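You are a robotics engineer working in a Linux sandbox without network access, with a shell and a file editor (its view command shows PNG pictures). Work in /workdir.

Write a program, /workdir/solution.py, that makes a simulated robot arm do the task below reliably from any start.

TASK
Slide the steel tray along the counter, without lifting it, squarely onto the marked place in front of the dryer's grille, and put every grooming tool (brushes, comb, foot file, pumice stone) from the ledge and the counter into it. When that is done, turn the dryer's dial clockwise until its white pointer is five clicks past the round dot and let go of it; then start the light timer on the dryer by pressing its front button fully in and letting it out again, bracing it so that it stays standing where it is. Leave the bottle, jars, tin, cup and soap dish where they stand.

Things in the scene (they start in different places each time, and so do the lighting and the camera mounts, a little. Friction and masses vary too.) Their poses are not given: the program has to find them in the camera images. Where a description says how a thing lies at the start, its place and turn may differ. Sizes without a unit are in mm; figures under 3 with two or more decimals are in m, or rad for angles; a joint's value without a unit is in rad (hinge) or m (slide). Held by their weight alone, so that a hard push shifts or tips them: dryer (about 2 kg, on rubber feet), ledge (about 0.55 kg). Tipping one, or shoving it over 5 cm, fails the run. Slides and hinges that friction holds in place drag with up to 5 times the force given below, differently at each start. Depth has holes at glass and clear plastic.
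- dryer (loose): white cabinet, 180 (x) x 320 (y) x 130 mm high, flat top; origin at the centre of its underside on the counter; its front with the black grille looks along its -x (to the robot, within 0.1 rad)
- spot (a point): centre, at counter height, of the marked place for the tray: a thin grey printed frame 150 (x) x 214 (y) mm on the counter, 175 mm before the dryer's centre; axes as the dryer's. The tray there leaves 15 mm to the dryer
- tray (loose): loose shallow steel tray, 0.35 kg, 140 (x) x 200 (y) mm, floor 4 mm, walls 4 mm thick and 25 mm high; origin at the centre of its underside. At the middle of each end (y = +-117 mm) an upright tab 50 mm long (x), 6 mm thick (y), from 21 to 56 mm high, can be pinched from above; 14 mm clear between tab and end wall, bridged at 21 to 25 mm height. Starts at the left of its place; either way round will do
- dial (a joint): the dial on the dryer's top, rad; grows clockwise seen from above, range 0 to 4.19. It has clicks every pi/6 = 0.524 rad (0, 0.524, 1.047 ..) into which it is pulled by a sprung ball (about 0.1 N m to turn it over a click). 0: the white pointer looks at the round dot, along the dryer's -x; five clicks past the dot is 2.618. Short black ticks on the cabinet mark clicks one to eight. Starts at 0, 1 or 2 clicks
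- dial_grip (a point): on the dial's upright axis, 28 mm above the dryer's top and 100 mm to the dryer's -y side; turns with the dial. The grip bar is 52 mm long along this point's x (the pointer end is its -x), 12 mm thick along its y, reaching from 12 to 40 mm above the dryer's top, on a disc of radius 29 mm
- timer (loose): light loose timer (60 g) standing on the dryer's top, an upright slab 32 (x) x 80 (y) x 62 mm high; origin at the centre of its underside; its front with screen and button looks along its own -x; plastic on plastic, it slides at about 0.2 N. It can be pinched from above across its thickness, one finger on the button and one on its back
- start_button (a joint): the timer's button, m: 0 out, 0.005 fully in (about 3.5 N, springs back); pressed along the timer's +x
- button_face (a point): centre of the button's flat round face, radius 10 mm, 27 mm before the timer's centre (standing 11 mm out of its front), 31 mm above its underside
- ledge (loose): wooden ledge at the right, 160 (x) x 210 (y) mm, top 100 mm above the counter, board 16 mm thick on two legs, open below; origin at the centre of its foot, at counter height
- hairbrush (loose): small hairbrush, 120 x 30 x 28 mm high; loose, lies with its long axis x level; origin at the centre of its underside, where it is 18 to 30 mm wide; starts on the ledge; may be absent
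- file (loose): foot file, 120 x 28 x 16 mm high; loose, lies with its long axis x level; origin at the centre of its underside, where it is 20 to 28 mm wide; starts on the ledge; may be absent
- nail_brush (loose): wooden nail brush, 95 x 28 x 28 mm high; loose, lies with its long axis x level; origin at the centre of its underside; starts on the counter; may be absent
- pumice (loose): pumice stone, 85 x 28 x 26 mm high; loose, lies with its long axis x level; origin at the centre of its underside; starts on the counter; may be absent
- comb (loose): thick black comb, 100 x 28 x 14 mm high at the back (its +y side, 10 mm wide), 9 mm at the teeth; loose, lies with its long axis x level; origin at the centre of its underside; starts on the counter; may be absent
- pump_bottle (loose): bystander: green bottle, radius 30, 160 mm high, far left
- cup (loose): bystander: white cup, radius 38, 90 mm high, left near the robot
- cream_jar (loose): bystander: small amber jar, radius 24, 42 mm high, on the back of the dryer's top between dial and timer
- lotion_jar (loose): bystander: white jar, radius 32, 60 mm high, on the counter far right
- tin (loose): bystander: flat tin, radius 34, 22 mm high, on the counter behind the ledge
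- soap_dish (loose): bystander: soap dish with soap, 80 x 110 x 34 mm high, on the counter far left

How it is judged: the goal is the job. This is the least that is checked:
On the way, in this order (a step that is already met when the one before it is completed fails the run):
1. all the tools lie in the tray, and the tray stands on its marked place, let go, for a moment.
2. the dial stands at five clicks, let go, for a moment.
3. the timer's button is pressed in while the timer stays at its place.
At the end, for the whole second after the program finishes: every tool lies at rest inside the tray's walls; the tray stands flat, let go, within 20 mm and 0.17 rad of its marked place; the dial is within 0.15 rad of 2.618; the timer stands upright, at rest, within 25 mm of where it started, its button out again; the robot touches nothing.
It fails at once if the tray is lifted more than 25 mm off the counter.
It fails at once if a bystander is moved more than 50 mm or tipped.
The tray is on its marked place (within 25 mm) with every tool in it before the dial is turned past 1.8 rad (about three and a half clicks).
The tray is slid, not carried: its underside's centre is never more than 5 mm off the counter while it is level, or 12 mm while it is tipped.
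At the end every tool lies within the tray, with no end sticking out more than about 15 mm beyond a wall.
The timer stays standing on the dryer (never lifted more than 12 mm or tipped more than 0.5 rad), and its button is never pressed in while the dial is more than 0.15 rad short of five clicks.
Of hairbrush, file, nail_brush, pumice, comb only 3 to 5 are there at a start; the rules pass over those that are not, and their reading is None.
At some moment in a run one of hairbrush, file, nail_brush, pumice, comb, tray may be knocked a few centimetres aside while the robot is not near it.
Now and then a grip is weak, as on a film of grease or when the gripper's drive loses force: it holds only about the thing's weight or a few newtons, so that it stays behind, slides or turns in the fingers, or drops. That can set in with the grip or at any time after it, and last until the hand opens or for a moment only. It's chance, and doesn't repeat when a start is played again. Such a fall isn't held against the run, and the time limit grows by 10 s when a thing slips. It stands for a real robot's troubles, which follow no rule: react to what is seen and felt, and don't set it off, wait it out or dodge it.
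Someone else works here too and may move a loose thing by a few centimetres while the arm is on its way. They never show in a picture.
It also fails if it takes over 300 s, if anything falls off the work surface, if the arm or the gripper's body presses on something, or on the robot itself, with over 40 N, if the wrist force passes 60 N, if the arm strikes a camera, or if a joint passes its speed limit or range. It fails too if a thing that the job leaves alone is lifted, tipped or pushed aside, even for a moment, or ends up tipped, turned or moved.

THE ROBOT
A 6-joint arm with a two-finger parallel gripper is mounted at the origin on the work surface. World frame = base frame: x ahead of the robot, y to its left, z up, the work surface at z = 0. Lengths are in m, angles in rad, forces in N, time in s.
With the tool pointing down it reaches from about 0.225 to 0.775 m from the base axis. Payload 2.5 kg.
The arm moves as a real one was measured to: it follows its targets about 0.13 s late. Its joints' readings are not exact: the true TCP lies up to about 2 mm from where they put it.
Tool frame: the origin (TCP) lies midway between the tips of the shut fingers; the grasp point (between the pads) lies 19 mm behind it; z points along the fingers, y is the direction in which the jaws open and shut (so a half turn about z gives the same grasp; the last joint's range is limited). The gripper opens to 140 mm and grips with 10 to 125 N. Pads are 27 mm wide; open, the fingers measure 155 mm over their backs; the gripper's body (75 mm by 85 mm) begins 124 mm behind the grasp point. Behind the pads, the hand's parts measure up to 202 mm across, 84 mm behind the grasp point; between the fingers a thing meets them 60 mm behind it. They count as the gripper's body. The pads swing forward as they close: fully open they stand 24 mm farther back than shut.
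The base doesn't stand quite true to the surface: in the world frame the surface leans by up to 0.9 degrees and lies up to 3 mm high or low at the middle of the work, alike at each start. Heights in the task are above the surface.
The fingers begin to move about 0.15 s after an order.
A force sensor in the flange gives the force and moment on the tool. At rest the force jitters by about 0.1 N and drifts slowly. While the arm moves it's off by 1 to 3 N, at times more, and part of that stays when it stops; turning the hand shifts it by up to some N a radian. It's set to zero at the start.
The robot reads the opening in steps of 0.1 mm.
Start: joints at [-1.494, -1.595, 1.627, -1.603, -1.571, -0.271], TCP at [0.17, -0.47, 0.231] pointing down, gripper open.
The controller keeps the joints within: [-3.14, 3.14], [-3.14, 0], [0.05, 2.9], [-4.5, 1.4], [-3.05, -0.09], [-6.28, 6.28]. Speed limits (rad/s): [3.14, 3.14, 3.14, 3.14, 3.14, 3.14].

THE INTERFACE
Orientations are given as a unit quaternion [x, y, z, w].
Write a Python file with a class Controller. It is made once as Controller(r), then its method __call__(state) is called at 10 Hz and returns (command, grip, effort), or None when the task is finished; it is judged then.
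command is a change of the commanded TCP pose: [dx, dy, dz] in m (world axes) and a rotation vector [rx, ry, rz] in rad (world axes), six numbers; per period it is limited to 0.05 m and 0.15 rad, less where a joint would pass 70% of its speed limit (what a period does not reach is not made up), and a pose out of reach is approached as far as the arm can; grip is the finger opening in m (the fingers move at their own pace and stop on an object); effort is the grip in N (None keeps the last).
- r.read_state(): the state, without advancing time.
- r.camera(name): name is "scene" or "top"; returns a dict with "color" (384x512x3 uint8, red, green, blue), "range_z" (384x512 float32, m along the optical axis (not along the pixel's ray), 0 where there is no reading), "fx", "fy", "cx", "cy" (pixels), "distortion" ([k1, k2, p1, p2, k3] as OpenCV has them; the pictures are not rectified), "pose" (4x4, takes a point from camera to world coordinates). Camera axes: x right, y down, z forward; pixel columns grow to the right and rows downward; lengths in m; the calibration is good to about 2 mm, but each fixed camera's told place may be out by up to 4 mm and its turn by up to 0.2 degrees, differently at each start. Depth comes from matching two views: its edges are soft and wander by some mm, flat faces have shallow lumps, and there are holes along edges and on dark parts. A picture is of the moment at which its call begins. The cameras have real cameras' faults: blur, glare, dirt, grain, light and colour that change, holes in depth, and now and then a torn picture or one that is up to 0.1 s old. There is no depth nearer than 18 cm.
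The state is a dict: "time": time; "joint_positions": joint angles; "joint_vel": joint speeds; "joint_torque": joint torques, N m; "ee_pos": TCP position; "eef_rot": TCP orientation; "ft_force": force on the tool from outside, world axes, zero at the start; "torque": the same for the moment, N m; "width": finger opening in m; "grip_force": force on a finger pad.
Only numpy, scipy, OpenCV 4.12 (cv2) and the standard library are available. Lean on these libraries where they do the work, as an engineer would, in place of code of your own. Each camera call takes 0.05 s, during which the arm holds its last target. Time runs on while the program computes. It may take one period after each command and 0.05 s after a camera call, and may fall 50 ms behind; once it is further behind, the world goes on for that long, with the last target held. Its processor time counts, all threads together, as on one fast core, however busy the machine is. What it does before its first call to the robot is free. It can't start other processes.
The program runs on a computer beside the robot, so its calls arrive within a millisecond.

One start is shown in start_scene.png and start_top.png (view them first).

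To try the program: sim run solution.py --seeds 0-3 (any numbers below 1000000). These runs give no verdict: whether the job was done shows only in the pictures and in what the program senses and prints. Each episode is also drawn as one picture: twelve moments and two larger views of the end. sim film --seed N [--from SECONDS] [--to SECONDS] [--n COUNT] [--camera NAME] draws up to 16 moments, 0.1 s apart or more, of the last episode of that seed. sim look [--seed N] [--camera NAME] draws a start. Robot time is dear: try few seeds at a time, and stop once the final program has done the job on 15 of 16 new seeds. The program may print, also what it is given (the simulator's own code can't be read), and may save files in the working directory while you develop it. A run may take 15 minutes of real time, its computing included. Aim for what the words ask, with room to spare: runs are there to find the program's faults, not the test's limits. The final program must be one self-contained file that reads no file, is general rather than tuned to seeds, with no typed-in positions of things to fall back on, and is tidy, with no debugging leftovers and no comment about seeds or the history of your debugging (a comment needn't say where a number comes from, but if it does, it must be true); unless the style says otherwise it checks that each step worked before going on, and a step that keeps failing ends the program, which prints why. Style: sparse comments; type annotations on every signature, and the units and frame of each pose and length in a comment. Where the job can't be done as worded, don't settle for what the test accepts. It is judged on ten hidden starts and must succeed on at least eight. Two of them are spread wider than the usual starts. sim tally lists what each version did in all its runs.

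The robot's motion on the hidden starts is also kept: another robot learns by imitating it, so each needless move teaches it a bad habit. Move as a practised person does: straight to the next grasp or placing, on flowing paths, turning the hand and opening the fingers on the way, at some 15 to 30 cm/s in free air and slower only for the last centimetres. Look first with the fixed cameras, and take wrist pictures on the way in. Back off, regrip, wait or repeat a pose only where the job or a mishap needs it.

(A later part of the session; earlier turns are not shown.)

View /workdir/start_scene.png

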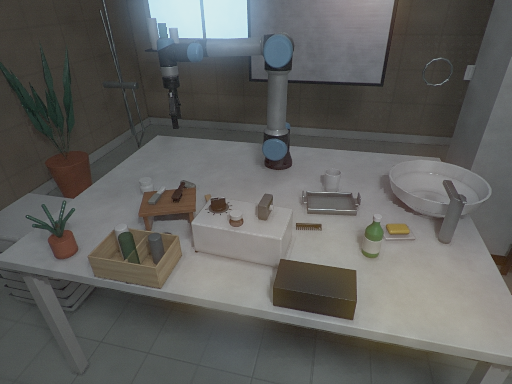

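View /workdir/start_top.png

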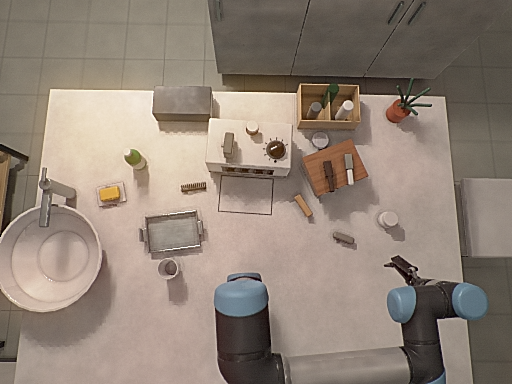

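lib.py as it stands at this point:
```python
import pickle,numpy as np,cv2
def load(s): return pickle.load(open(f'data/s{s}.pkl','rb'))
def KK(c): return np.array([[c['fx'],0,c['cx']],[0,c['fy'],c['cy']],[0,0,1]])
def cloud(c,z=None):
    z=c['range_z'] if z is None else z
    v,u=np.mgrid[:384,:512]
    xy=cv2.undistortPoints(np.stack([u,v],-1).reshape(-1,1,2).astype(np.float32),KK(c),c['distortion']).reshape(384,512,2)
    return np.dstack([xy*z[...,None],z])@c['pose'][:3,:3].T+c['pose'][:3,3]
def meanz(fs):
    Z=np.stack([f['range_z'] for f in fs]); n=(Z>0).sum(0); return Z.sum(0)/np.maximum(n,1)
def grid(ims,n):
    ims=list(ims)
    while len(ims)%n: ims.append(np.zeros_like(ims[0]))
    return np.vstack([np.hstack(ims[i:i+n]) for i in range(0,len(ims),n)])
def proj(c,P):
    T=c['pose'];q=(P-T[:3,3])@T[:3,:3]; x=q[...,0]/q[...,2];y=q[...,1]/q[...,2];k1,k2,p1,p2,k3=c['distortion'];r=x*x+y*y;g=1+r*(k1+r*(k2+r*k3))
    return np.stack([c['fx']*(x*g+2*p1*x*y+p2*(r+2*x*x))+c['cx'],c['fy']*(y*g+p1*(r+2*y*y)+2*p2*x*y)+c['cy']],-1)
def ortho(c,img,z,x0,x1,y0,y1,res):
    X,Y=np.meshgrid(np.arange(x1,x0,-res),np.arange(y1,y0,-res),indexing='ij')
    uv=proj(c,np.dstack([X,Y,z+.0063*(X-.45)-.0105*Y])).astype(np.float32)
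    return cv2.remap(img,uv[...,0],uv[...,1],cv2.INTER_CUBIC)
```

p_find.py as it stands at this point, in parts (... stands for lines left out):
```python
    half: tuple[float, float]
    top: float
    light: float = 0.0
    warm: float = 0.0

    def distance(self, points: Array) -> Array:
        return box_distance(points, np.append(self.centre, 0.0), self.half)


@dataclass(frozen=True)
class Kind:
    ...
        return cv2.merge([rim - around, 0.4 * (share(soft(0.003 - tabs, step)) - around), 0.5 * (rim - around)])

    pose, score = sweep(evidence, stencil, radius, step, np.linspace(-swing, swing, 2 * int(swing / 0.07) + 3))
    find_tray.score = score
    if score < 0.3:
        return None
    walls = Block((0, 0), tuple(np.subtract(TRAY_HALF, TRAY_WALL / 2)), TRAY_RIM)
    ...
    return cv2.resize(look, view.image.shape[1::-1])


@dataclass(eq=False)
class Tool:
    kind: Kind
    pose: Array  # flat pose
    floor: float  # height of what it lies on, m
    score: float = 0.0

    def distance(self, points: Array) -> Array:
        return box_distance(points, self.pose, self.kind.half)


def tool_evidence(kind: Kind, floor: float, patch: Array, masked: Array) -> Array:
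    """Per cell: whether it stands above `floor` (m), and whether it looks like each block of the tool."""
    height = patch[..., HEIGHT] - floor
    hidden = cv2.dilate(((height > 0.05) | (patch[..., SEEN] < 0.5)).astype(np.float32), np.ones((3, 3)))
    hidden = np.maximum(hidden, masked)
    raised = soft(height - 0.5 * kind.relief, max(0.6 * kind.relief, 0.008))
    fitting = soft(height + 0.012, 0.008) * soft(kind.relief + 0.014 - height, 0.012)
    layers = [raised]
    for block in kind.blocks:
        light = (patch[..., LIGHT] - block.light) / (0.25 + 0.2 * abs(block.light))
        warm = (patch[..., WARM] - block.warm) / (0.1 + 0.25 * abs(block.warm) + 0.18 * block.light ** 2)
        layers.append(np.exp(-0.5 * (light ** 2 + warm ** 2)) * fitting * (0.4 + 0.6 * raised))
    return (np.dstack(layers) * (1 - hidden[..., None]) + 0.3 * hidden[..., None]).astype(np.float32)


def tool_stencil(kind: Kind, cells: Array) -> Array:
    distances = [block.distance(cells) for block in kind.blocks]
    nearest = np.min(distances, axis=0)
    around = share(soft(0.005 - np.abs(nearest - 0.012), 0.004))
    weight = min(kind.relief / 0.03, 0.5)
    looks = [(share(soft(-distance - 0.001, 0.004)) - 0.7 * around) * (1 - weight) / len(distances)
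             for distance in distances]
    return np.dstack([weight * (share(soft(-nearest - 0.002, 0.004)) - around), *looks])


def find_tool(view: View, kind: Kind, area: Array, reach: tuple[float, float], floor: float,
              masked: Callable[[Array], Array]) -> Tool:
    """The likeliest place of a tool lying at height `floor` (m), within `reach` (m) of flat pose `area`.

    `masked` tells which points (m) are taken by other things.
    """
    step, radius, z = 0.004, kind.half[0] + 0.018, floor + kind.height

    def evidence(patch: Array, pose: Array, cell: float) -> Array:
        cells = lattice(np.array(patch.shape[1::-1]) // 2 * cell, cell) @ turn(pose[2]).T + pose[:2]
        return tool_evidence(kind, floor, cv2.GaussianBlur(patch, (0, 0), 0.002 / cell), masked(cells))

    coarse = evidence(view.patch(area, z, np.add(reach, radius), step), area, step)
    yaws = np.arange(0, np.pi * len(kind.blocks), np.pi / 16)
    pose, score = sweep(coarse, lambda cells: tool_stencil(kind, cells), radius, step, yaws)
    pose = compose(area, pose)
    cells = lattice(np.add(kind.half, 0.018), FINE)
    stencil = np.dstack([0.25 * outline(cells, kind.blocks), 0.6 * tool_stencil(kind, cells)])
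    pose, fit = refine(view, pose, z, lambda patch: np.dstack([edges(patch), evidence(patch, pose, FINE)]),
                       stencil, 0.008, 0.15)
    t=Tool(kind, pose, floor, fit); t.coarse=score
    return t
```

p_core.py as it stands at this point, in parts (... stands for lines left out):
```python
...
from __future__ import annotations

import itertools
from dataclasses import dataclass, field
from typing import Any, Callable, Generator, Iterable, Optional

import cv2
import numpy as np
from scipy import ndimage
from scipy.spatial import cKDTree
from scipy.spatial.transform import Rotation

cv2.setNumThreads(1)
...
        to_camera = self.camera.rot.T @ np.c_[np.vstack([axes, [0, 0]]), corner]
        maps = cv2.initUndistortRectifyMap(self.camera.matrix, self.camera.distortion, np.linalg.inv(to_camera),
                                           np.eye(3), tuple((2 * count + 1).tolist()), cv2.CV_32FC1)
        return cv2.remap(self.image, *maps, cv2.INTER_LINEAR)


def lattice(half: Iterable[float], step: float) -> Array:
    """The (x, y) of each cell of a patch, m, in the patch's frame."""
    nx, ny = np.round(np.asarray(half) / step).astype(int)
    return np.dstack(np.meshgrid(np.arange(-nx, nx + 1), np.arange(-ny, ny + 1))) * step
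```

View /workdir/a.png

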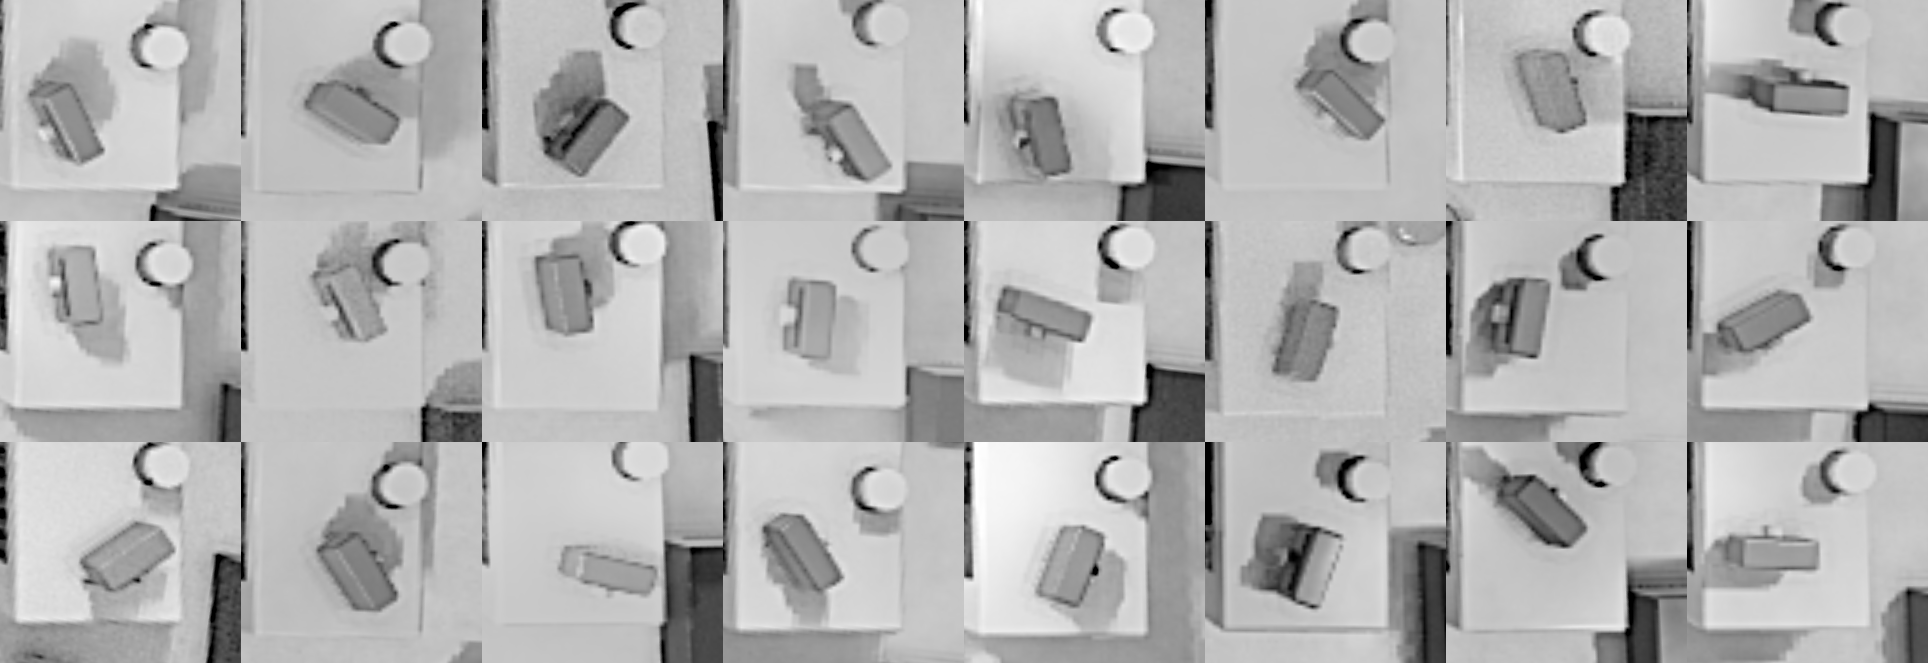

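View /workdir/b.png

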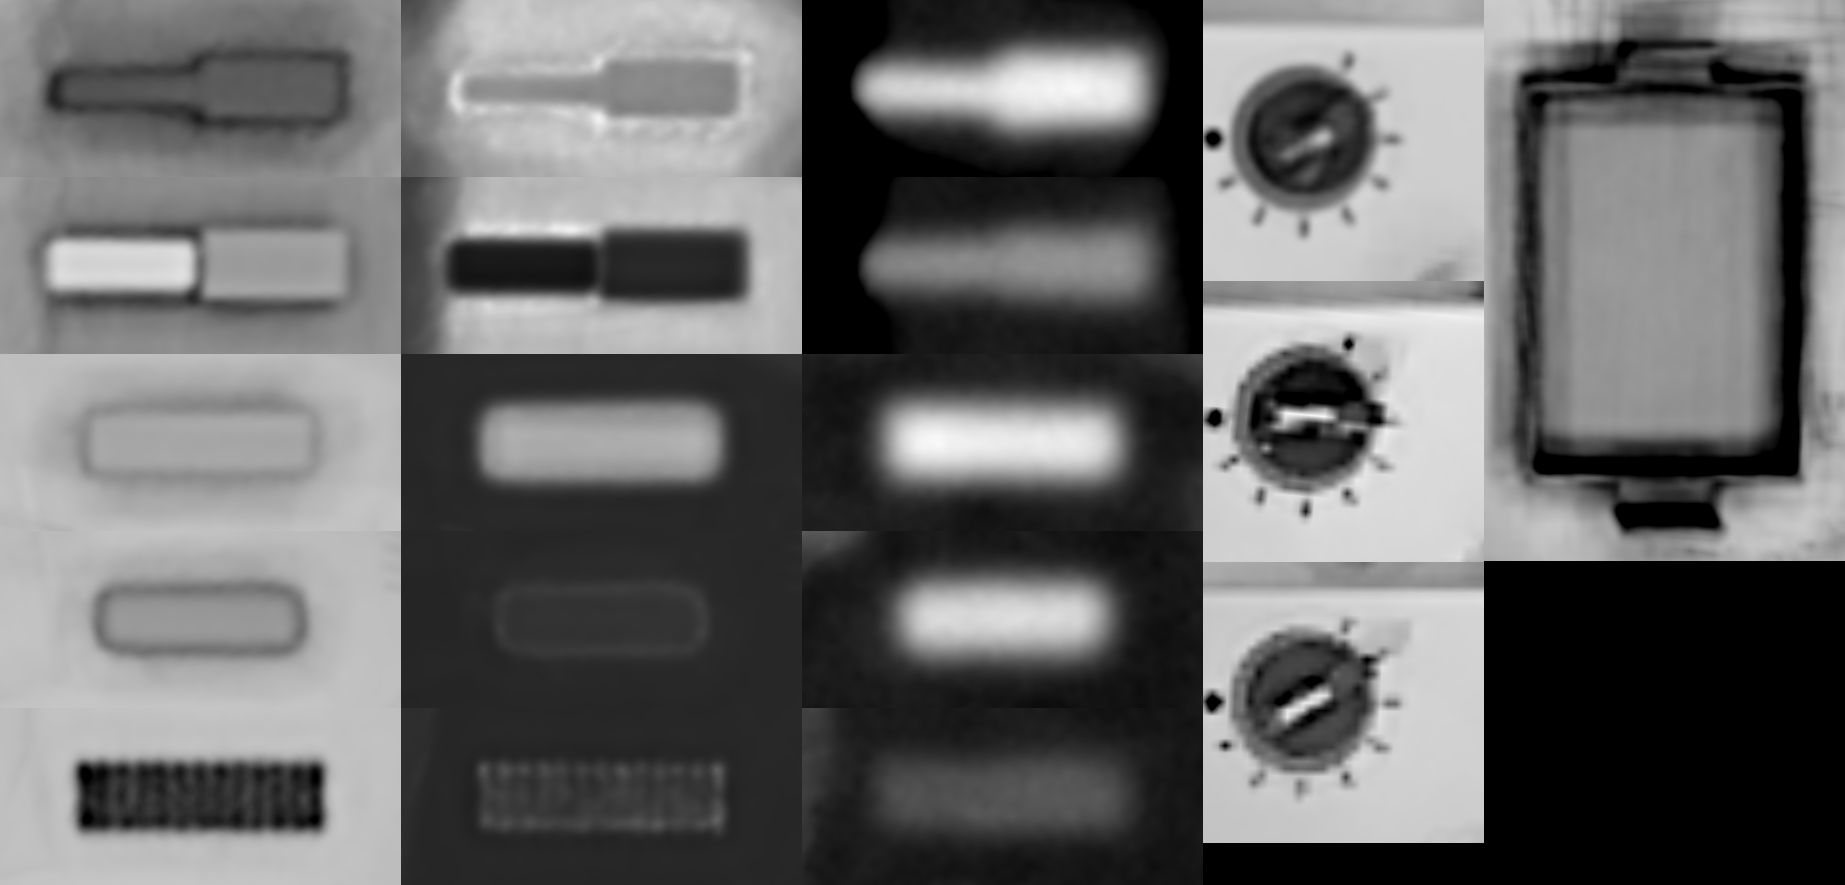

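```bash
cd /workdir; python3 - <<'E'
s=open('p_find.py').read()
s=s[:s.index('@dataclass(eq=False)')]
s=s.replace('''    warm: float = 0.0

    def distance(self, points: Array) -> Array:
        return box_distance(points, np.append(self.centre, 0.0), self.half)
''','''    warm: float = 0.0
    corner: float = 0.0  # radius of its upright edges, m

    def distance(self, points: Array) -> Array:
        return box_distance(points, np.append(self.centre, 0.0), np.subtract(self.half, self.corner)) - self.corner
''')
a=s.index('KINDS = (');b=s.index('def soft')
s=s[:a]+'''# In the order of their places in the tray: low tools lie between tall ones, to leave room for the fingers.
KINDS = (
    Kind("pumice", (Block((0, 0), (0.0425, 0.014), 0.026, -0.4, 0.05, 0.006),), 0.021),
    Kind("comb", (Block((0, 0), (0.05, 0.014), 0.014, -1.2, 0.04),), 0.007),
    Kind("hairbrush", (Block((0.03, 0), (0.03, 0.015), 0.028, -0.85, 0.32),
                       Block((-0.03, 0), (0.03, 0.009), 0.028, -0.85, 0.32)), 0.023, True, 0.012),
    Kind("file", (Block((0.03, 0), (0.03, 0.014), 0.016, -0.3, 0.01),
                  Block((-0.03, 0), (0.03, 0.010), 0.016, 0.15, -0.04)), 0.012, True, 0.008),
    Kind("nail_brush", (Block((0, 0), (0.0475, 0.014), 0.028, -0.22, 0.38),), 0.023),
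)


'''+s[b:]
s=s.replace("    find_tray.score = score\n    if score < 0.3:","    if score < 0.4:")
s+='''@dataclass(eq=False)
class Tool:
    kind: Kind
    pose: Array  # flat pose
    floor: float  # height of what it lies on, m
    score: float = 0.0  # how well it matched the picture
    slot: float = 0.0  # its place in the tray, m along the tray's y
    lost: bool = False

    def distance(self, points: Array) -> Array:
        return box_distance(points, self.pose, self.kind.half)


Mask = Callable[[Array], Array]  # tells which points (m, counter frame) are taken by other things


def cells_of(patch: Array, pose: Array, step: float) -> Array:
    """The (x, y) of each cell, m, of a patch centred on a flat pose, in the counter frame."""
    return lattice(np.array(patch.shape[1::-1]) // 2 * step, step) @ turn(pose[2]).T + pose[:2]


def tool_evidence(kind: Kind, floor: float, patch: Array, masked: Array) -> Array:
    """Per cell: whether it stands above `floor` (m), and whether it looks like each block of the tool."""
    height = patch[..., HEIGHT] - floor
    hidden = cv2.dilate(((height > 0.05) | (patch[..., SEEN] < 0.5)).astype(np.float32), np.ones((3, 3)))
    hidden = np.maximum(hidden, masked)[..., None]
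    raised = soft(height - 0.5 * kind.relief, max(0.6 * kind.relief, 0.008))
    fitting = soft(height + 0.012, 0.008) * soft(kind.relief + 0.014 - height, 0.012)
    layers = [raised]
    for block in kind.blocks:
        light = (patch[..., LIGHT] - block.light) / (0.25 + 0.2 * abs(block.light))
        warm = (patch[..., WARM] - block.warm) / (0.1 + 0.25 * abs(block.warm) + 0.18 * block.light ** 2)
        layers.append(np.exp(-0.5 * (light ** 2 + warm ** 2)) * fitting * (0.4 + 0.6 * raised))
    return (np.dstack(layers) * (1 - hidden) + 0.3 * hidden).astype(np.float32)


def tool_stencil(kind: Kind, cells: Array) -> Array:
    distances = [block.distance(cells) for block in kind.blocks]
    nearest = np.min(distances, axis=0)
    around = share(soft(0.005 - np.abs(nearest - 0.012), 0.004))
    weight = min(kind.relief / 0.03, 0.5)
    looks = [(share(soft(-distance - 0.001, 0.004)) - 0.7 * around) * (1 - weight) / len(distances)
             for distance in distances]
    return np.dstack([weight * (share(soft(-nearest - 0.002, 0.004)) - around), *looks])


def fit_tool(view: View, kind: Kind, guess: Array, floor: float, masked: Mask) -> Tool:
    """A tool lying at height `floor` (m) within a centimetre of a guessed flat pose."""
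    def evidence(patch: Array) -> Array:
        taken = masked(cells_of(patch, guess, FINE))
        return np.dstack([np.where(taken[..., None], np.float32(0.4), edges(patch)),
                          tool_evidence(kind, floor, cv2.GaussianBlur(patch, (0, 0), 1), taken)])

    cells = lattice(np.add(kind.half, 0.018), FINE)
    stencil = np.dstack([0.25 * outline(cells, kind.blocks), 0.6 * tool_stencil(kind, cells)])
    pose, score = refine(view, guess, floor + kind.height, evidence, stencil, 0.008, 0.15)
    return Tool(kind, pose, floor, score)


def find_tool(view: View, kind: Kind, area: Array, reach: tuple[float, float], floor: float, masked: Mask) -> Tool:
    """The likeliest place of a tool lying at height `floor` (m), within `reach` (m) of flat pose `area`."""
    step, radius = 0.004, kind.half[0] + 0.018
    patch = cv2.GaussianBlur(view.patch(area, floor + kind.height, np.add(reach, radius), step), (0, 0), 0.5)
    evidence = tool_evidence(kind, floor, patch, masked(cells_of(patch, area, step)))
    yaws = np.arange(0, np.pi * len(kind.blocks), np.pi / 16)
    pose, _ = sweep(evidence, partial(tool_stencil, kind), radius, step, yaws)
    return fit_tool(view, kind, compose(area, pose), floor, masked)


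def find_dial(view: View, guess: Array) -> Array:
    """Flat pose of the dial's axis, with the yaw of the guess, from its dark skirt, dot and ticks."""
    def evidence(patch: Array) -> Array:
        return np.dstack([dark_marks(patch), edges(patch), -patch[..., LIGHT] * patch[..., SEEN]])

    cells = lattice((0.052, 0.052), FINE)
    marks = [np.linalg.norm(cells - turn(-click * CLICK) @ (-0.045, 0), axis=-1) for click in range(9)]
    skirt = Block((0, 0), (0.036, 0.036), 0, corner=0.036)
    rim = skirt.distance(cells)
    stencil = np.dstack([2 * share(soft(0.002 - np.min(marks, axis=0), 0.003)), 0.3 * outline(cells, [skirt]),
                         share(soft(0.004 - np.abs(rim + 0.004), FINE)) - share(soft(0.002 - np.abs(rim - 0.003), FINE))])
    return refine(view, guess, DRYER_TOP, evidence, stencil, 0.04, 0)[0]


def read_dial(view: View, dial: Array) -> float:
    """Clockwise angle of the white pointer from the dot."""
    step = 0.001
    light = view.patch(dial, DRYER_TOP + BAR_TOP, (0.03, 0.03), step)[..., LIGHT]
    cells = lattice((0.03, 0.03), step)
    angles = np.arange(-2, 34) * CLICK / 4
    scores = []
    for angle in angles:
        along, across = np.moveaxis(cells @ turn(np.pi - angle), -1, 0)
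        span = (along > 0.006) & (along < 0.022)
        flanks = [light[span & (np.abs(across - side) < 0.0012)].mean() for side in (-0.005, 0.005)]
        scores.append(light[span & (np.abs(across) < 0.0015)].mean() - max(flanks))
    return float(angles[np.argmax(scores)])


def find_timer(view: View, area: Array, reach: tuple[float, float]) -> Optional[Array]:
    """Flat pose of the timer, front or back, within `reach` (m) of flat pose `area`."""
    step, radius, z = 0.004, 0.06, DRYER_TOP + TIMER_TOP
    patch = view.patch(area, z, np.add(reach, radius), step)
    tall = soft(patch[..., HEIGHT] - z + 0.012, 0.016) * soft(z + 0.02 - patch[..., HEIGHT], 0.01) * patch[..., SEEN]
    slab = Block((0, 0), TIMER_HALF, TIMER_TOP, corner=0.003)

    def footprint(cells: Array) -> Array:
        distance = slab.distance(cells)
        return share(soft(-distance, step)) - share(soft(0.005 - np.abs(distance - 0.011), step))

    def evidence(patch: Array) -> Array:
        return np.dstack([edges(patch), -patch[..., LIGHT] * patch[..., SEEN]])

    pose, score = sweep(tall, footprint, radius, step, np.arange(0, np.pi, np.pi / 24))
    if score < 0.35:
        return None
    pose = compose(area, pose)
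    foot = (view.camera.onto(np.append(pose[:2], DRYER_TOP), z) - pose[:2]) @ turn(pose[2])
    body = [Block(tuple(foot * part), TIMER_HALF, 0, corner=0.003) for part in np.linspace(0, 1, 8)]
    cells = lattice(np.add(TIMER_HALF, 0.036), FINE)
    rim = np.min([block.distance(cells) for block in body], axis=0)
    contrast = share(soft(0.002 - np.abs(rim + 0.003), FINE)) - share(soft(0.002 - np.abs(rim - 0.003), FINE))
    stencil = np.dstack([outline(cells, body) + outline(cells, [slab]), 3 * contrast])
    return refine(view, pose, z, evidence, stencil, 0.008, 0.24)[0]


JAR = Block((0, 0), (0.024, 0.024), 0.042, corner=0.024)


def find_jar(view: View, dryer: Array, others: Iterable[Array]) -> Optional[Array]:
    """Flat pose of the cream jar on the dryer, away from the flat poses of the other things there."""
    step, radius, z = 0.004, 0.04, DRYER_TOP + JAR.top
    patch = view.patch(dryer, z, np.add(DRYER_HALF, radius), step)
    level = soft(0.014 - np.abs(patch[..., HEIGHT] - z), 0.01) * soft(patch[..., LIGHT] + 0.3, 0.2)
    for other in others:
        level *= np.linalg.norm(cells_of(patch, dryer, step) - other[:2], axis=-1) > 0.04

    def lid(cells: Array) -> Array:
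        return share(soft(-JAR.distance(cells), step))

    pose, score = sweep(level, lid, radius, step, [0.0])
    if score < 0.3:
        return None
    stencil = outline(lattice((0.03, 0.03), FINE), [JAR])
    return refine(view, compose(dryer, pose), z, edges, stencil, 0.006, 0)[0]


CAP_RISE, CAP_RADIUS = 0.379, 0.039  # the wrist's blue cap: m above the TCP of an upright hand, and m


def sight_cap(view: View, tcp: Array) -> Optional[Array]:
    """How far (m, level) the wrist's cap is seen from where the TCP (m) of an upright hand puts it."""
    half = (0.06, 0.06)
    blue = -view.patch(np.append(tcp[:2], 0), tcp[2] + CAP_RISE, half, FINE)[..., WARM]
    cells = lattice(half, FINE)
    level = np.median(blue[np.linalg.norm(cells, axis=-1) < 0.025])
    mask = cv2.morphologyEx(ndimage.binary_fill_holes(blue > 0.55 * level).astype(np.uint8), cv2.MORPH_OPEN,
                            cv2.getStructuringElement(cv2.MORPH_ELLIPSE, (15, 15))) > 0
    area = mask.sum() * FINE ** 2 / (np.pi * CAP_RADIUS ** 2)
    if level < 0.12 or not 0.8 < area < 1.35:
        return None
    offset = cells[mask].mean(axis=0)
    return offset if np.linalg.norm(offset) < 0.012 else None
'''
open('p_find.py','w').write(s)
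s=open('p_core.py').read()
s=s.replace('from dataclasses import dataclass, field\n','from collections import Counter\nfrom dataclasses import dataclass\nfrom functools import partial\n').replace('from scipy.spatial import cKDTree\n','')
s=s.replace('''def wrap(''','''class Failure(Exception):
    """The job cannot go on."""


def wrap(''')
open('p_core.py','w').write(s)
E
cat > p_world.py <<'E'


# ---------------------------------------------------------------- what is where

def rim_points(pose: Array, half: Iterable[float], z: float) -> Array:
    """Points (m) along the edge of a level rectangle with a flat pose and half size (m) at height z (m)."""
    corners = np.array([(1, 1), (1, -1), (-1, -1), (-1, 1), (1, 1)]) * half
    edge = np.vstack([np.linspace(a, b, int(np.linalg.norm(b - a) / 0.005) + 2) for a, b in zip(corners, corners[1:])])
    return np.c_[edge @ turn(pose[2]).T + pose[:2], np.full(len(edge), z)]


def top_points(pose: Array, half: Iterable[float], z: float) -> Array:
    """Points (m) on the edge and the face of such a rectangle."""
    face = lattice(half, 0.014).reshape(-1, 2)
    face = face[(np.abs(face) < half).all(axis=1)]
    return np.vstack([rim_points(pose, half, z), np.c_[face @ turn(pose[2]).T + pose[:2], np.full(len(face), z)]])


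class World:
    """Flat poses of the things on the counter, first found in one view and then followed."""

    MAP_STEP = 0.004  # m

    def __init__(self, view: View) -> None:
        dryer = find_top(view, DRYER_HALF, DRYER_TOP, np.linspace(-0.3, 0.3, 11))
        ledge = find_top(view, LEDGE_HALF, LEDGE_TOP, np.linspace(-np.pi / 2, np.pi / 2, 32))
        if dryer is None or ledge is None:
            raise Failure("the dryer or the ledge is not in sight")
        dryer = fit_top(view, dryer, DRYER_HALF, DRYER_TOP, 0.012)
        self.ledge = fit_top(view, ledge, LEDGE_HALF, LEDGE_TOP, 0.012)
        self.tray = find_tray(view, compose(dryer, (-0.22, 0.26, 0)), (0.16, 0.28), 0.6)
        if self.tray is None:
            raise Failure("the tray is not in sight")
        self.spot = find_spot(view, dryer, self.tray)
        self.dryer = compose(self.spot, (SPOT_AHEAD, 0, 0))
        self.dial = find_dial(view, compose(self.dryer, (0, -0.1, 0)))
        self.dial_angle = round(read_dial(view, self.dial) / CLICK) * CLICK
        self.timer = find_timer(view, self.dryer, DRYER_HALF)
        if self.timer is None:
            raise Failure("the timer is not in sight")
        self.jar = find_jar(view, self.dryer, (self.dial, self.timer))
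        raised = view.patch(WORK_CENTRE, 0.02, np.add(WORK_HALF, 0.1), self.MAP_STEP)[..., HEIGHT] > 0.011
        disc = cv2.getStructuringElement(cv2.MORPH_ELLIPSE, (15, 15))
        self.bulky = cv2.dilate(cv2.morphologyEx(raised.astype(np.uint8), cv2.MORPH_OPEN, disc), np.ones((3, 3))) > 0
        self.tools: list[Tool] = []
        self.find_tools(view)
        self.clutter = self.find_clutter(view)

    def find_tools(self, view: View) -> None:
        """Take the best match first, and look again for any kind that claimed the same thing."""
        def search(kind: Kind) -> Tool:
            if kind.on_ledge:
                return find_tool(view, kind, self.ledge, LEDGE_HALF, LEDGE_TOP, self.mask(None, LEDGE_TOP))
            return find_tool(view, kind, WORK_CENTRE, WORK_HALF, 0.0, self.mask(None, 0.0, TRAY_HALF))

        matches = [search(kind) for kind in KINDS]
        while matches:
            matches.sort(key=attrgetter("score"))
            best = matches.pop()
            if best.score < 0.5:
                break
            self.tools.append(best)
            matches = [search(other.kind) if best.distance(other.pose) < 0.02 else other for other in matches]
        if not self.tools:
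            raise Failure("no tool is in sight")
        self.tools = [tool for kind in KINDS for tool in self.tools if tool.kind is kind]
        outermost = min(0.069, 0.026 * (len(self.tools) - 1), 0.05 + 0.004 * len(self.tools))
        for tool, slot in zip(self.tools, np.linspace(-outermost, outermost, len(self.tools))):
            tool.slot = slot

    def find_clutter(self, view: View) -> Array:
        """Points (m) on everything that stands on the counter and has no model of its own."""
        camera = view.camera
        height = cv2.medianBlur(np.ascontiguousarray(view.image[..., HEIGHT]), 3)
        points = camera.pos + camera.rays * ((height - camera.pos[2]) / camera.rays[..., 2])[..., None]
        points = points[(height > 0.014) & (height < 0.25) & (view.image[..., SEEN] > 0.5)]
        points = points[(box_distance(points, WORK_CENTRE, WORK_HALF) < 0.1) & (np.hypot(*points[:, :2].T) > 0.2)]
        known = [(self.dryer, DRYER_HALF, 0.018), (self.tray, TRAY_HALF, 0.012), (self.tray, (0.025, 0.12), 0.014)]
        for pose, half, margin in known + [(tool.pose, tool.kind.half, 0.012) for tool in self.tools]:
            points = points[box_distance(points, pose, half) > margin]
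        # Soft depth drapes the ledge down to the counter along the line of sight.
        for z in (0.0, LEDGE_TOP):
            seen_at = camera.onto(points, z) if z else points
            points = points[box_distance(seen_at, self.ledge, LEDGE_HALF) > 0.014]
        return points + (0, 0, 0.008)

    def mask(self, own: Optional[Tool], floor: float, tray_half: tuple[float, float] = (-1.0, -1.0)) -> Mask:
        """What to ignore in looking for a tool at height `floor` (m); `tray_half` (m) of the tray too."""
        def masked(cells: Array) -> Array:
            taken = np.zeros(cells.shape[:-1], bool)
            if floor < 0.05:
                index = np.round((cells - WORK_CENTRE[:2]) / self.MAP_STEP).astype(int) + np.array(self.bulky.shape[::-1]) // 2
                index = np.clip(index, 0, np.array(self.bulky.shape[::-1]) - 1)
                taken |= self.bulky[index[..., 1], index[..., 0]]
                local = np.abs((cells - self.tray[:2]) @ turn(self.tray[2]))
                taken |= (local[..., 0] < 0.032) & (np.abs(local[..., 1] - TAB_Y) < 0.019)
                taken |= (local[..., 0] < tray_half[0] + 0.004) & (local[..., 1] < tray_half[1] + 0.004)
            for tool in self.tools:
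                if tool is not own and not tool.lost and abs(tool.floor - floor) < 0.012:
                    taken |= tool.distance(cells) < 0.002
            return taken
        return masked

    def obstacles(self, *without: Any) -> Array:
        """Points (m) on all things but the given tools and the things named "tray", "dial" or "timer"."""
        parts = [self.clutter, top_points(self.dryer, DRYER_HALF, DRYER_TOP), rim_points(self.dryer, DRYER_HALF, 0.06),
                 top_points(self.ledge, LEDGE_HALF, LEDGE_TOP), rim_points(self.ledge, LEDGE_HALF, 0.084)]
        for side, z in itertools.product((-1, 1), (0.02, 0.05)):
            parts.append(rim_points(compose(self.ledge, (0, side * 0.095, 0)), (LEDGE_HALF[0], 0.009), z))
        if self.jar is not None:
            around = np.linspace(0, 2 * np.pi, 32)
            parts.append(np.append(self.jar[:2], DRYER_TOP + JAR.top)
                         + JAR.corner * np.c_[np.cos(around), np.sin(around), 0 * around])
        if "tray" not in without:
            parts += [rim_points(self.tray, np.subtract(TRAY_HALF, inset), TRAY_RIM) for inset in (0, TRAY_WALL)]
            parts += [rim_points(compose(self.tray, (*tab.centre, 0)), tab.half, tab.top) for tab in TABS]
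        if "dial" not in without:
            parts.append(top_points(compose(self.dial, (0, 0, -self.dial_angle)), BAR_HALF, DRYER_TOP + BAR_TOP))
        if "timer" not in without:
            parts.append(top_points(self.timer, TIMER_HALF, DRYER_TOP + TIMER_TOP))
        for tool in self.tools:
            if tool not in without and not tool.lost:
                parts += [top_points(compose(tool.pose, (*block.centre, 0)), block.half, tool.floor + block.top)
                          for block in tool.kind.blocks]
        return np.vstack(parts)

    def overhang(self, tool: Tool) -> float:
        """How far (m) the tool reaches beyond the outside of the tray's walls."""
        return float(box_distance(rim_points(tool.pose, tool.kind.half, 0), self.tray, TRAY_HALF).max())

    def stowed(self, tool: Tool) -> bool:
        return not tool.lost and tool.floor < 0.05 and self.overhang(tool) < 0.005

    def tray_home(self, distance: float = 0.01, angle: float = 0.07) -> bool:
        """Whether the tray is within `distance` (m) and `angle` of its marked place."""
        off = relative(self.spot, self.tray)
        return bool(np.hypot(*off[:2]) < distance and abs(off[2]) < angle)

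    def shift_tray(self, pose: Array) -> None:
        """Put the tray at a flat pose, with what lies in it."""
        for tool in self.tools:
            if self.stowed(tool):
                tool.pose = compose(pose, relative(self.tray, tool.pose))
        self.tray = pose

    def follow_tray(self, view: View) -> None:
        if view.in_sight(self.tray, TRAY_HALF, TRAY_RIM) > 0.5:
            pose = find_tray(view, self.tray, (0.06, 0.06), 0.35)
            if pose is not None:
                self.shift_tray(pose)

    def follow_timer(self, view: View) -> None:
        if view.in_sight(self.timer, np.add(TIMER_HALF, 0.015), DRYER_TOP + TIMER_TOP) > 0.9:
            pose = find_timer(view, self.timer, (0.05, 0.05))
            if pose is not None:
                self.timer = np.append(pose[:2], self.timer[2] + wrap(pose[2] - self.timer[2], np.pi))

    def follow_tool(self, view: View, tool: Tool) -> None:
        """Update a tool that is in sight; it is lost if it is neither at its place nor near it."""
        if tool.lost or view.in_sight(tool.pose, tool.kind.half, tool.floor + tool.kind.height) < 0.85:
            return
        masked = self.mask(tool, tool.floor)
        match = fit_tool(view, tool.kind, tool.pose, tool.floor, masked)
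        if match.score < 0.85 * tool.score or np.linalg.norm(match.pose[:2] - tool.pose[:2]) > 0.006:
            other = find_tool(view, tool.kind, tool.pose, (0.06, 0.06), tool.floor, masked)
            match = other if other.score > match.score + 0.03 else match
            if view.in_sight(match.pose, tool.kind.half, tool.floor + tool.kind.height) < 0.85:
                return
        if match.score < min(0.5, 0.8 * tool.score):
            tool.lost = True
        else:
            self.adopt(view, tool, match)

    def recover(self, view: View, tool: Tool) -> None:
        """Search for a lost tool on every surface it can have come to lie on."""
        surfaces = [(WORK_CENTRE, WORK_HALF, 0.0), (self.tray, TRAY_HALF, 0.02),
                    (self.ledge, LEDGE_HALF, LEDGE_TOP), (self.dryer, DRYER_HALF, DRYER_TOP)]
        matches = [find_tool(view, tool.kind, *surface, self.mask(tool, surface[2])) for surface in surfaces]
        match = max(matches, key=attrgetter("score"))
        if match.score > 0.52 and view.in_sight(match.pose, tool.kind.half, match.floor + tool.kind.height) > 0.85:
            self.adopt(view, tool, match)

    def adopt(self, view: View, tool: Tool, match: Tool) -> None:
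        period = np.pi * len(tool.kind.blocks)
        tool.pose = np.append(match.pose[:2], tool.pose[2] + wrap(match.pose[2] - tool.pose[2], period))
        tool.floor, tool.score, tool.lost = match.floor, match.score, False
        if tool.floor < 0.05:
            tool.floor = TRAY_WALL if box_distance(tool.pose, self.tray, TRAY_HALF) < 0 else 0.0
            if box_distance(rim_points(tool.pose, tool.kind.half, 0), self.tray, TRAY_HALF).min() < 0:
                top = view.patch(tool.pose, tool.floor + tool.kind.height, (0.02, 0.006), FINE)[..., HEIGHT]
                propped = float(np.median(top)) - tool.kind.height
                tool.floor = propped if propped > tool.floor + 0.006 else tool.floor
E
python3 - <<'E'
s=open('p_core.py').read()
s=s.replace("from functools import partial\n","from functools import partial\nfrom operator import attrgetter\n")
s=s.replace('''cv2.INTER_LINEAR)
''','''cv2.INTER_LINEAR)

    def in_sight(self, pose: Array, half: Iterable[float], z: float) -> float:
        """The share of a level rectangle (flat pose; half size and height in m) that the arm does not hide."""
        return float(self.patch(pose, z, half, 0.005)[..., SEEN].mean())
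''')
open('p_core.py','w').write(s)
E
cat > t1.py <<'E'
from lib import *
import time,sys,glob
exec(open('p_core.py').read()+open('p_find.py').read()+open('p_world.py').read())
def draw(im,c,pose,b,z,col):
    P=np.array([[*compose(pose,(b.centre[0]+sx*b.half[0],b.centre[1]+sy*b.half[1],0))[:2],z] for sx,sy in((1,1),(1,-1),(-1,-1),(-1,1))])
    cv2.polylines(im,[((c.project(P)[0]+.5)*3*16-8).astype(np.int32)],True,col,1,cv2.LINE_AA,4)
o=[];B=[]
for s in range(int(sys.argv[1]),int(sys.argv[2])):
    d=load(s); t=time.process_time(); c=Camera(d['top']); v=View(c,d['top'],[])
    v.image[...,:2]-=counter_look(v); w=World(v); t=time.process_time()-t
    im=cv2.resize(np.mean([f['color'] for f in d['top']],0).astype(np.uint8)[...,::-1],None,fx=3,fy=3,interpolation=cv2.INTER_CUBIC)
    for p,h,z in((w.dryer,DRYER_HALF,.13),(w.ledge,LEDGE_HALF,.1),(w.tray,TRAY_HALF,.025),(w.timer,TIMER_HALF,.192),(compose(w.dial,(0,0,-w.dial_angle)),BAR_HALF,.17)): draw(im,c,p,Block((0,0),h,0),z,(0,255,0))
    for q in w.tools:
        for b in q.kind.blocks: draw(im,c,q.pose,b,q.floor+b.top,(0,0,255))
    for u in (c.project(w.clutter)[0]*3+1).astype(int): cv2.circle(im,tuple(u.tolist()),0,(255,0,255))
    cv2.putText(im,str(s),(280,330),0,1,(0,0,255),2)
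    tcp=COUNTER_LEAN.inv().apply(d['state']['ee_pos']-COUNTER_ORIGIN); cp=sight_cap(v,tcp)
    print(s,round(t,2),'dial',(relative(w.dryer,w.dial)[:2]*1000).round(1),round(read_dial(v,w.dial)/CLICK,2),'cap',None if cp is None else (cp*1000).round(1),*[f'{q.kind.name[0]}{q.score:.2f}' for q in w.tools])
    o.append(im[300:830,270:1270])
    b=cv2.cvtColor(np.clip((v.patch(w.timer,.192,(.08,.08),.0007)[...,0]+1.5)*130,0,255).astype(np.uint8),cv2.COLOR_GRAY2BGR); n=114
    cv2.rectangle(b,(n-23,n-57),(n+23,n+57),(0,255,0))
    j=relative(w.timer,np.r_[c.onto(np.r_[w.jar[:2],.172],.192),0])[:2]/.0007+n; cv2.circle(b,tuple(j.round().astype(int).tolist()),34,(0,0,255)); B.append(b)
for i in range((len(o)+5)//6): cv2.imwrite(f'a{i}.png',grid(o[i*6:i*6+6],2))
cv2.imwrite('b.png',grid(B,8))
E
python3 t1.py 0 24
```

View /workdir/b.png

View /workdir/a3.png

```text
0 0.83 dial [ -19.6 -100.9] 0.0 cap [ 2.8 -3.8] p0.85 c0.92 h0.88 f1.08 n0.93
1 0.9 dial [ -20.6 -100.6] 1.0 cap [ 1.7 -2.4] p0.93 c0.83 h0.87 n0.94
2 0.81 dial [ -20.2 -100.5] 1.0 cap [ 3.2 -5.1] p0.85 c1.00 h0.90 f1.10 n0.99
3 0.81 dial [ -19.5 -100.1] 1.0 cap [ 3.2 -4.4] p0.78 c1.04 h0.80 f1.10 n0.96
4 1.01 dial [ -20.8 -103.1] 1.0 cap [-0.1 -2.5] p0.88 h0.85 n0.97
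5 0.92 dial [-20.3 -99.8] 1.0 cap [ 2.  -2.7] p0.82 c0.98 h0.84 f1.01
6 0.82 dial [ -20.2 -102.3] 2.0 cap [ 2.2 -2.9] p0.87 c1.02 h0.86 f1.05 n0.98
7 0.94 dial [ -20.1 -102.5] 1.0 cap [-0.5 -4.3] p0.85 h0.86 f1.08 n0.98
8 0.73 dial [ -20.  -100.4] 1.0 cap [ 0.4 -8.8] p0.82 c0.91 f1.01 n0.94
9 0.92 dial [ -20.4 -103.8] 1.0 cap [4.2 0.5] c1.05 f1.05 n0.57
10 0.83 dial [-19.2 -98.5] 0.0 cap [ 3.6 -5.7] p0.85 c1.07 h0.94 f1.02 n0.94
11 0.83 dial [ -19.9 -102.1] 1.0 cap None p0.86 c0.74 h0.71 f1.00 n0.70
12 0.95 dial [ -20.4 -102.5] 2.0 cap [-0.1 -2.7] c1.00 h0.89 f1.06 n0.95
13 1.04 dial [ -19.8 -100.4] 1.0 cap [ 0.8 -3. ] c0.98 h0.79 n0.95
14 0.82 dial [ -19.9 -100. ] 1.0 cap [ 4.1 -2.3] p0.81 c1.07 h0.90 f1.01 n0.95
15 0.9 dial [-19.5 -99.9] 0.0 cap [ 4.7 -7.3] p0.91 c1.11 f0.99 n0.96
16 0.84 dial [ -20.3 -102.8] 2.0 cap [-1.7 -4.8] p0.92 c0.92 h0.90 f1.07 n0.89
17 0.91 dial [ -19.9 -100.2] 1.0 cap [ 0.3 -2. ] p0.85 c1.06 h0.83 n0.94
18 0.92 dial [ -20.3 -103.5] 1.0 cap [ 3.3 -1.8] p0.82 c0.98 h0.92 f0.99 n0.97
19 0.96 dial [-20.7 -99.9] 1.0 cap [ 6.9 -2. ] p0.55 c0.97 h0.83 f0.99 n0.98
20 0.98 dial [-19.6 -99.7] 0.0 cap [ 5.5 -5.4] p0.84 c0.94 h0.89 f0.96
21 0.84 dial [ -19.7 -100. ] 2.0 cap [ 4.  -5.4] p0.90 c1.02 h0.90 f1.02 n0.96
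22 0.86 dial [ -20.8 -100.3] 2.0 cap [-1.9 -5.3] p0.88 c1.09 h0.89 f1.06 n0.90
23 0.98 dial [ -21.1 -100.8] 0.0 cap [ 2.3 -7.2] c0.55 h0.98 f1.00 n0.94
```

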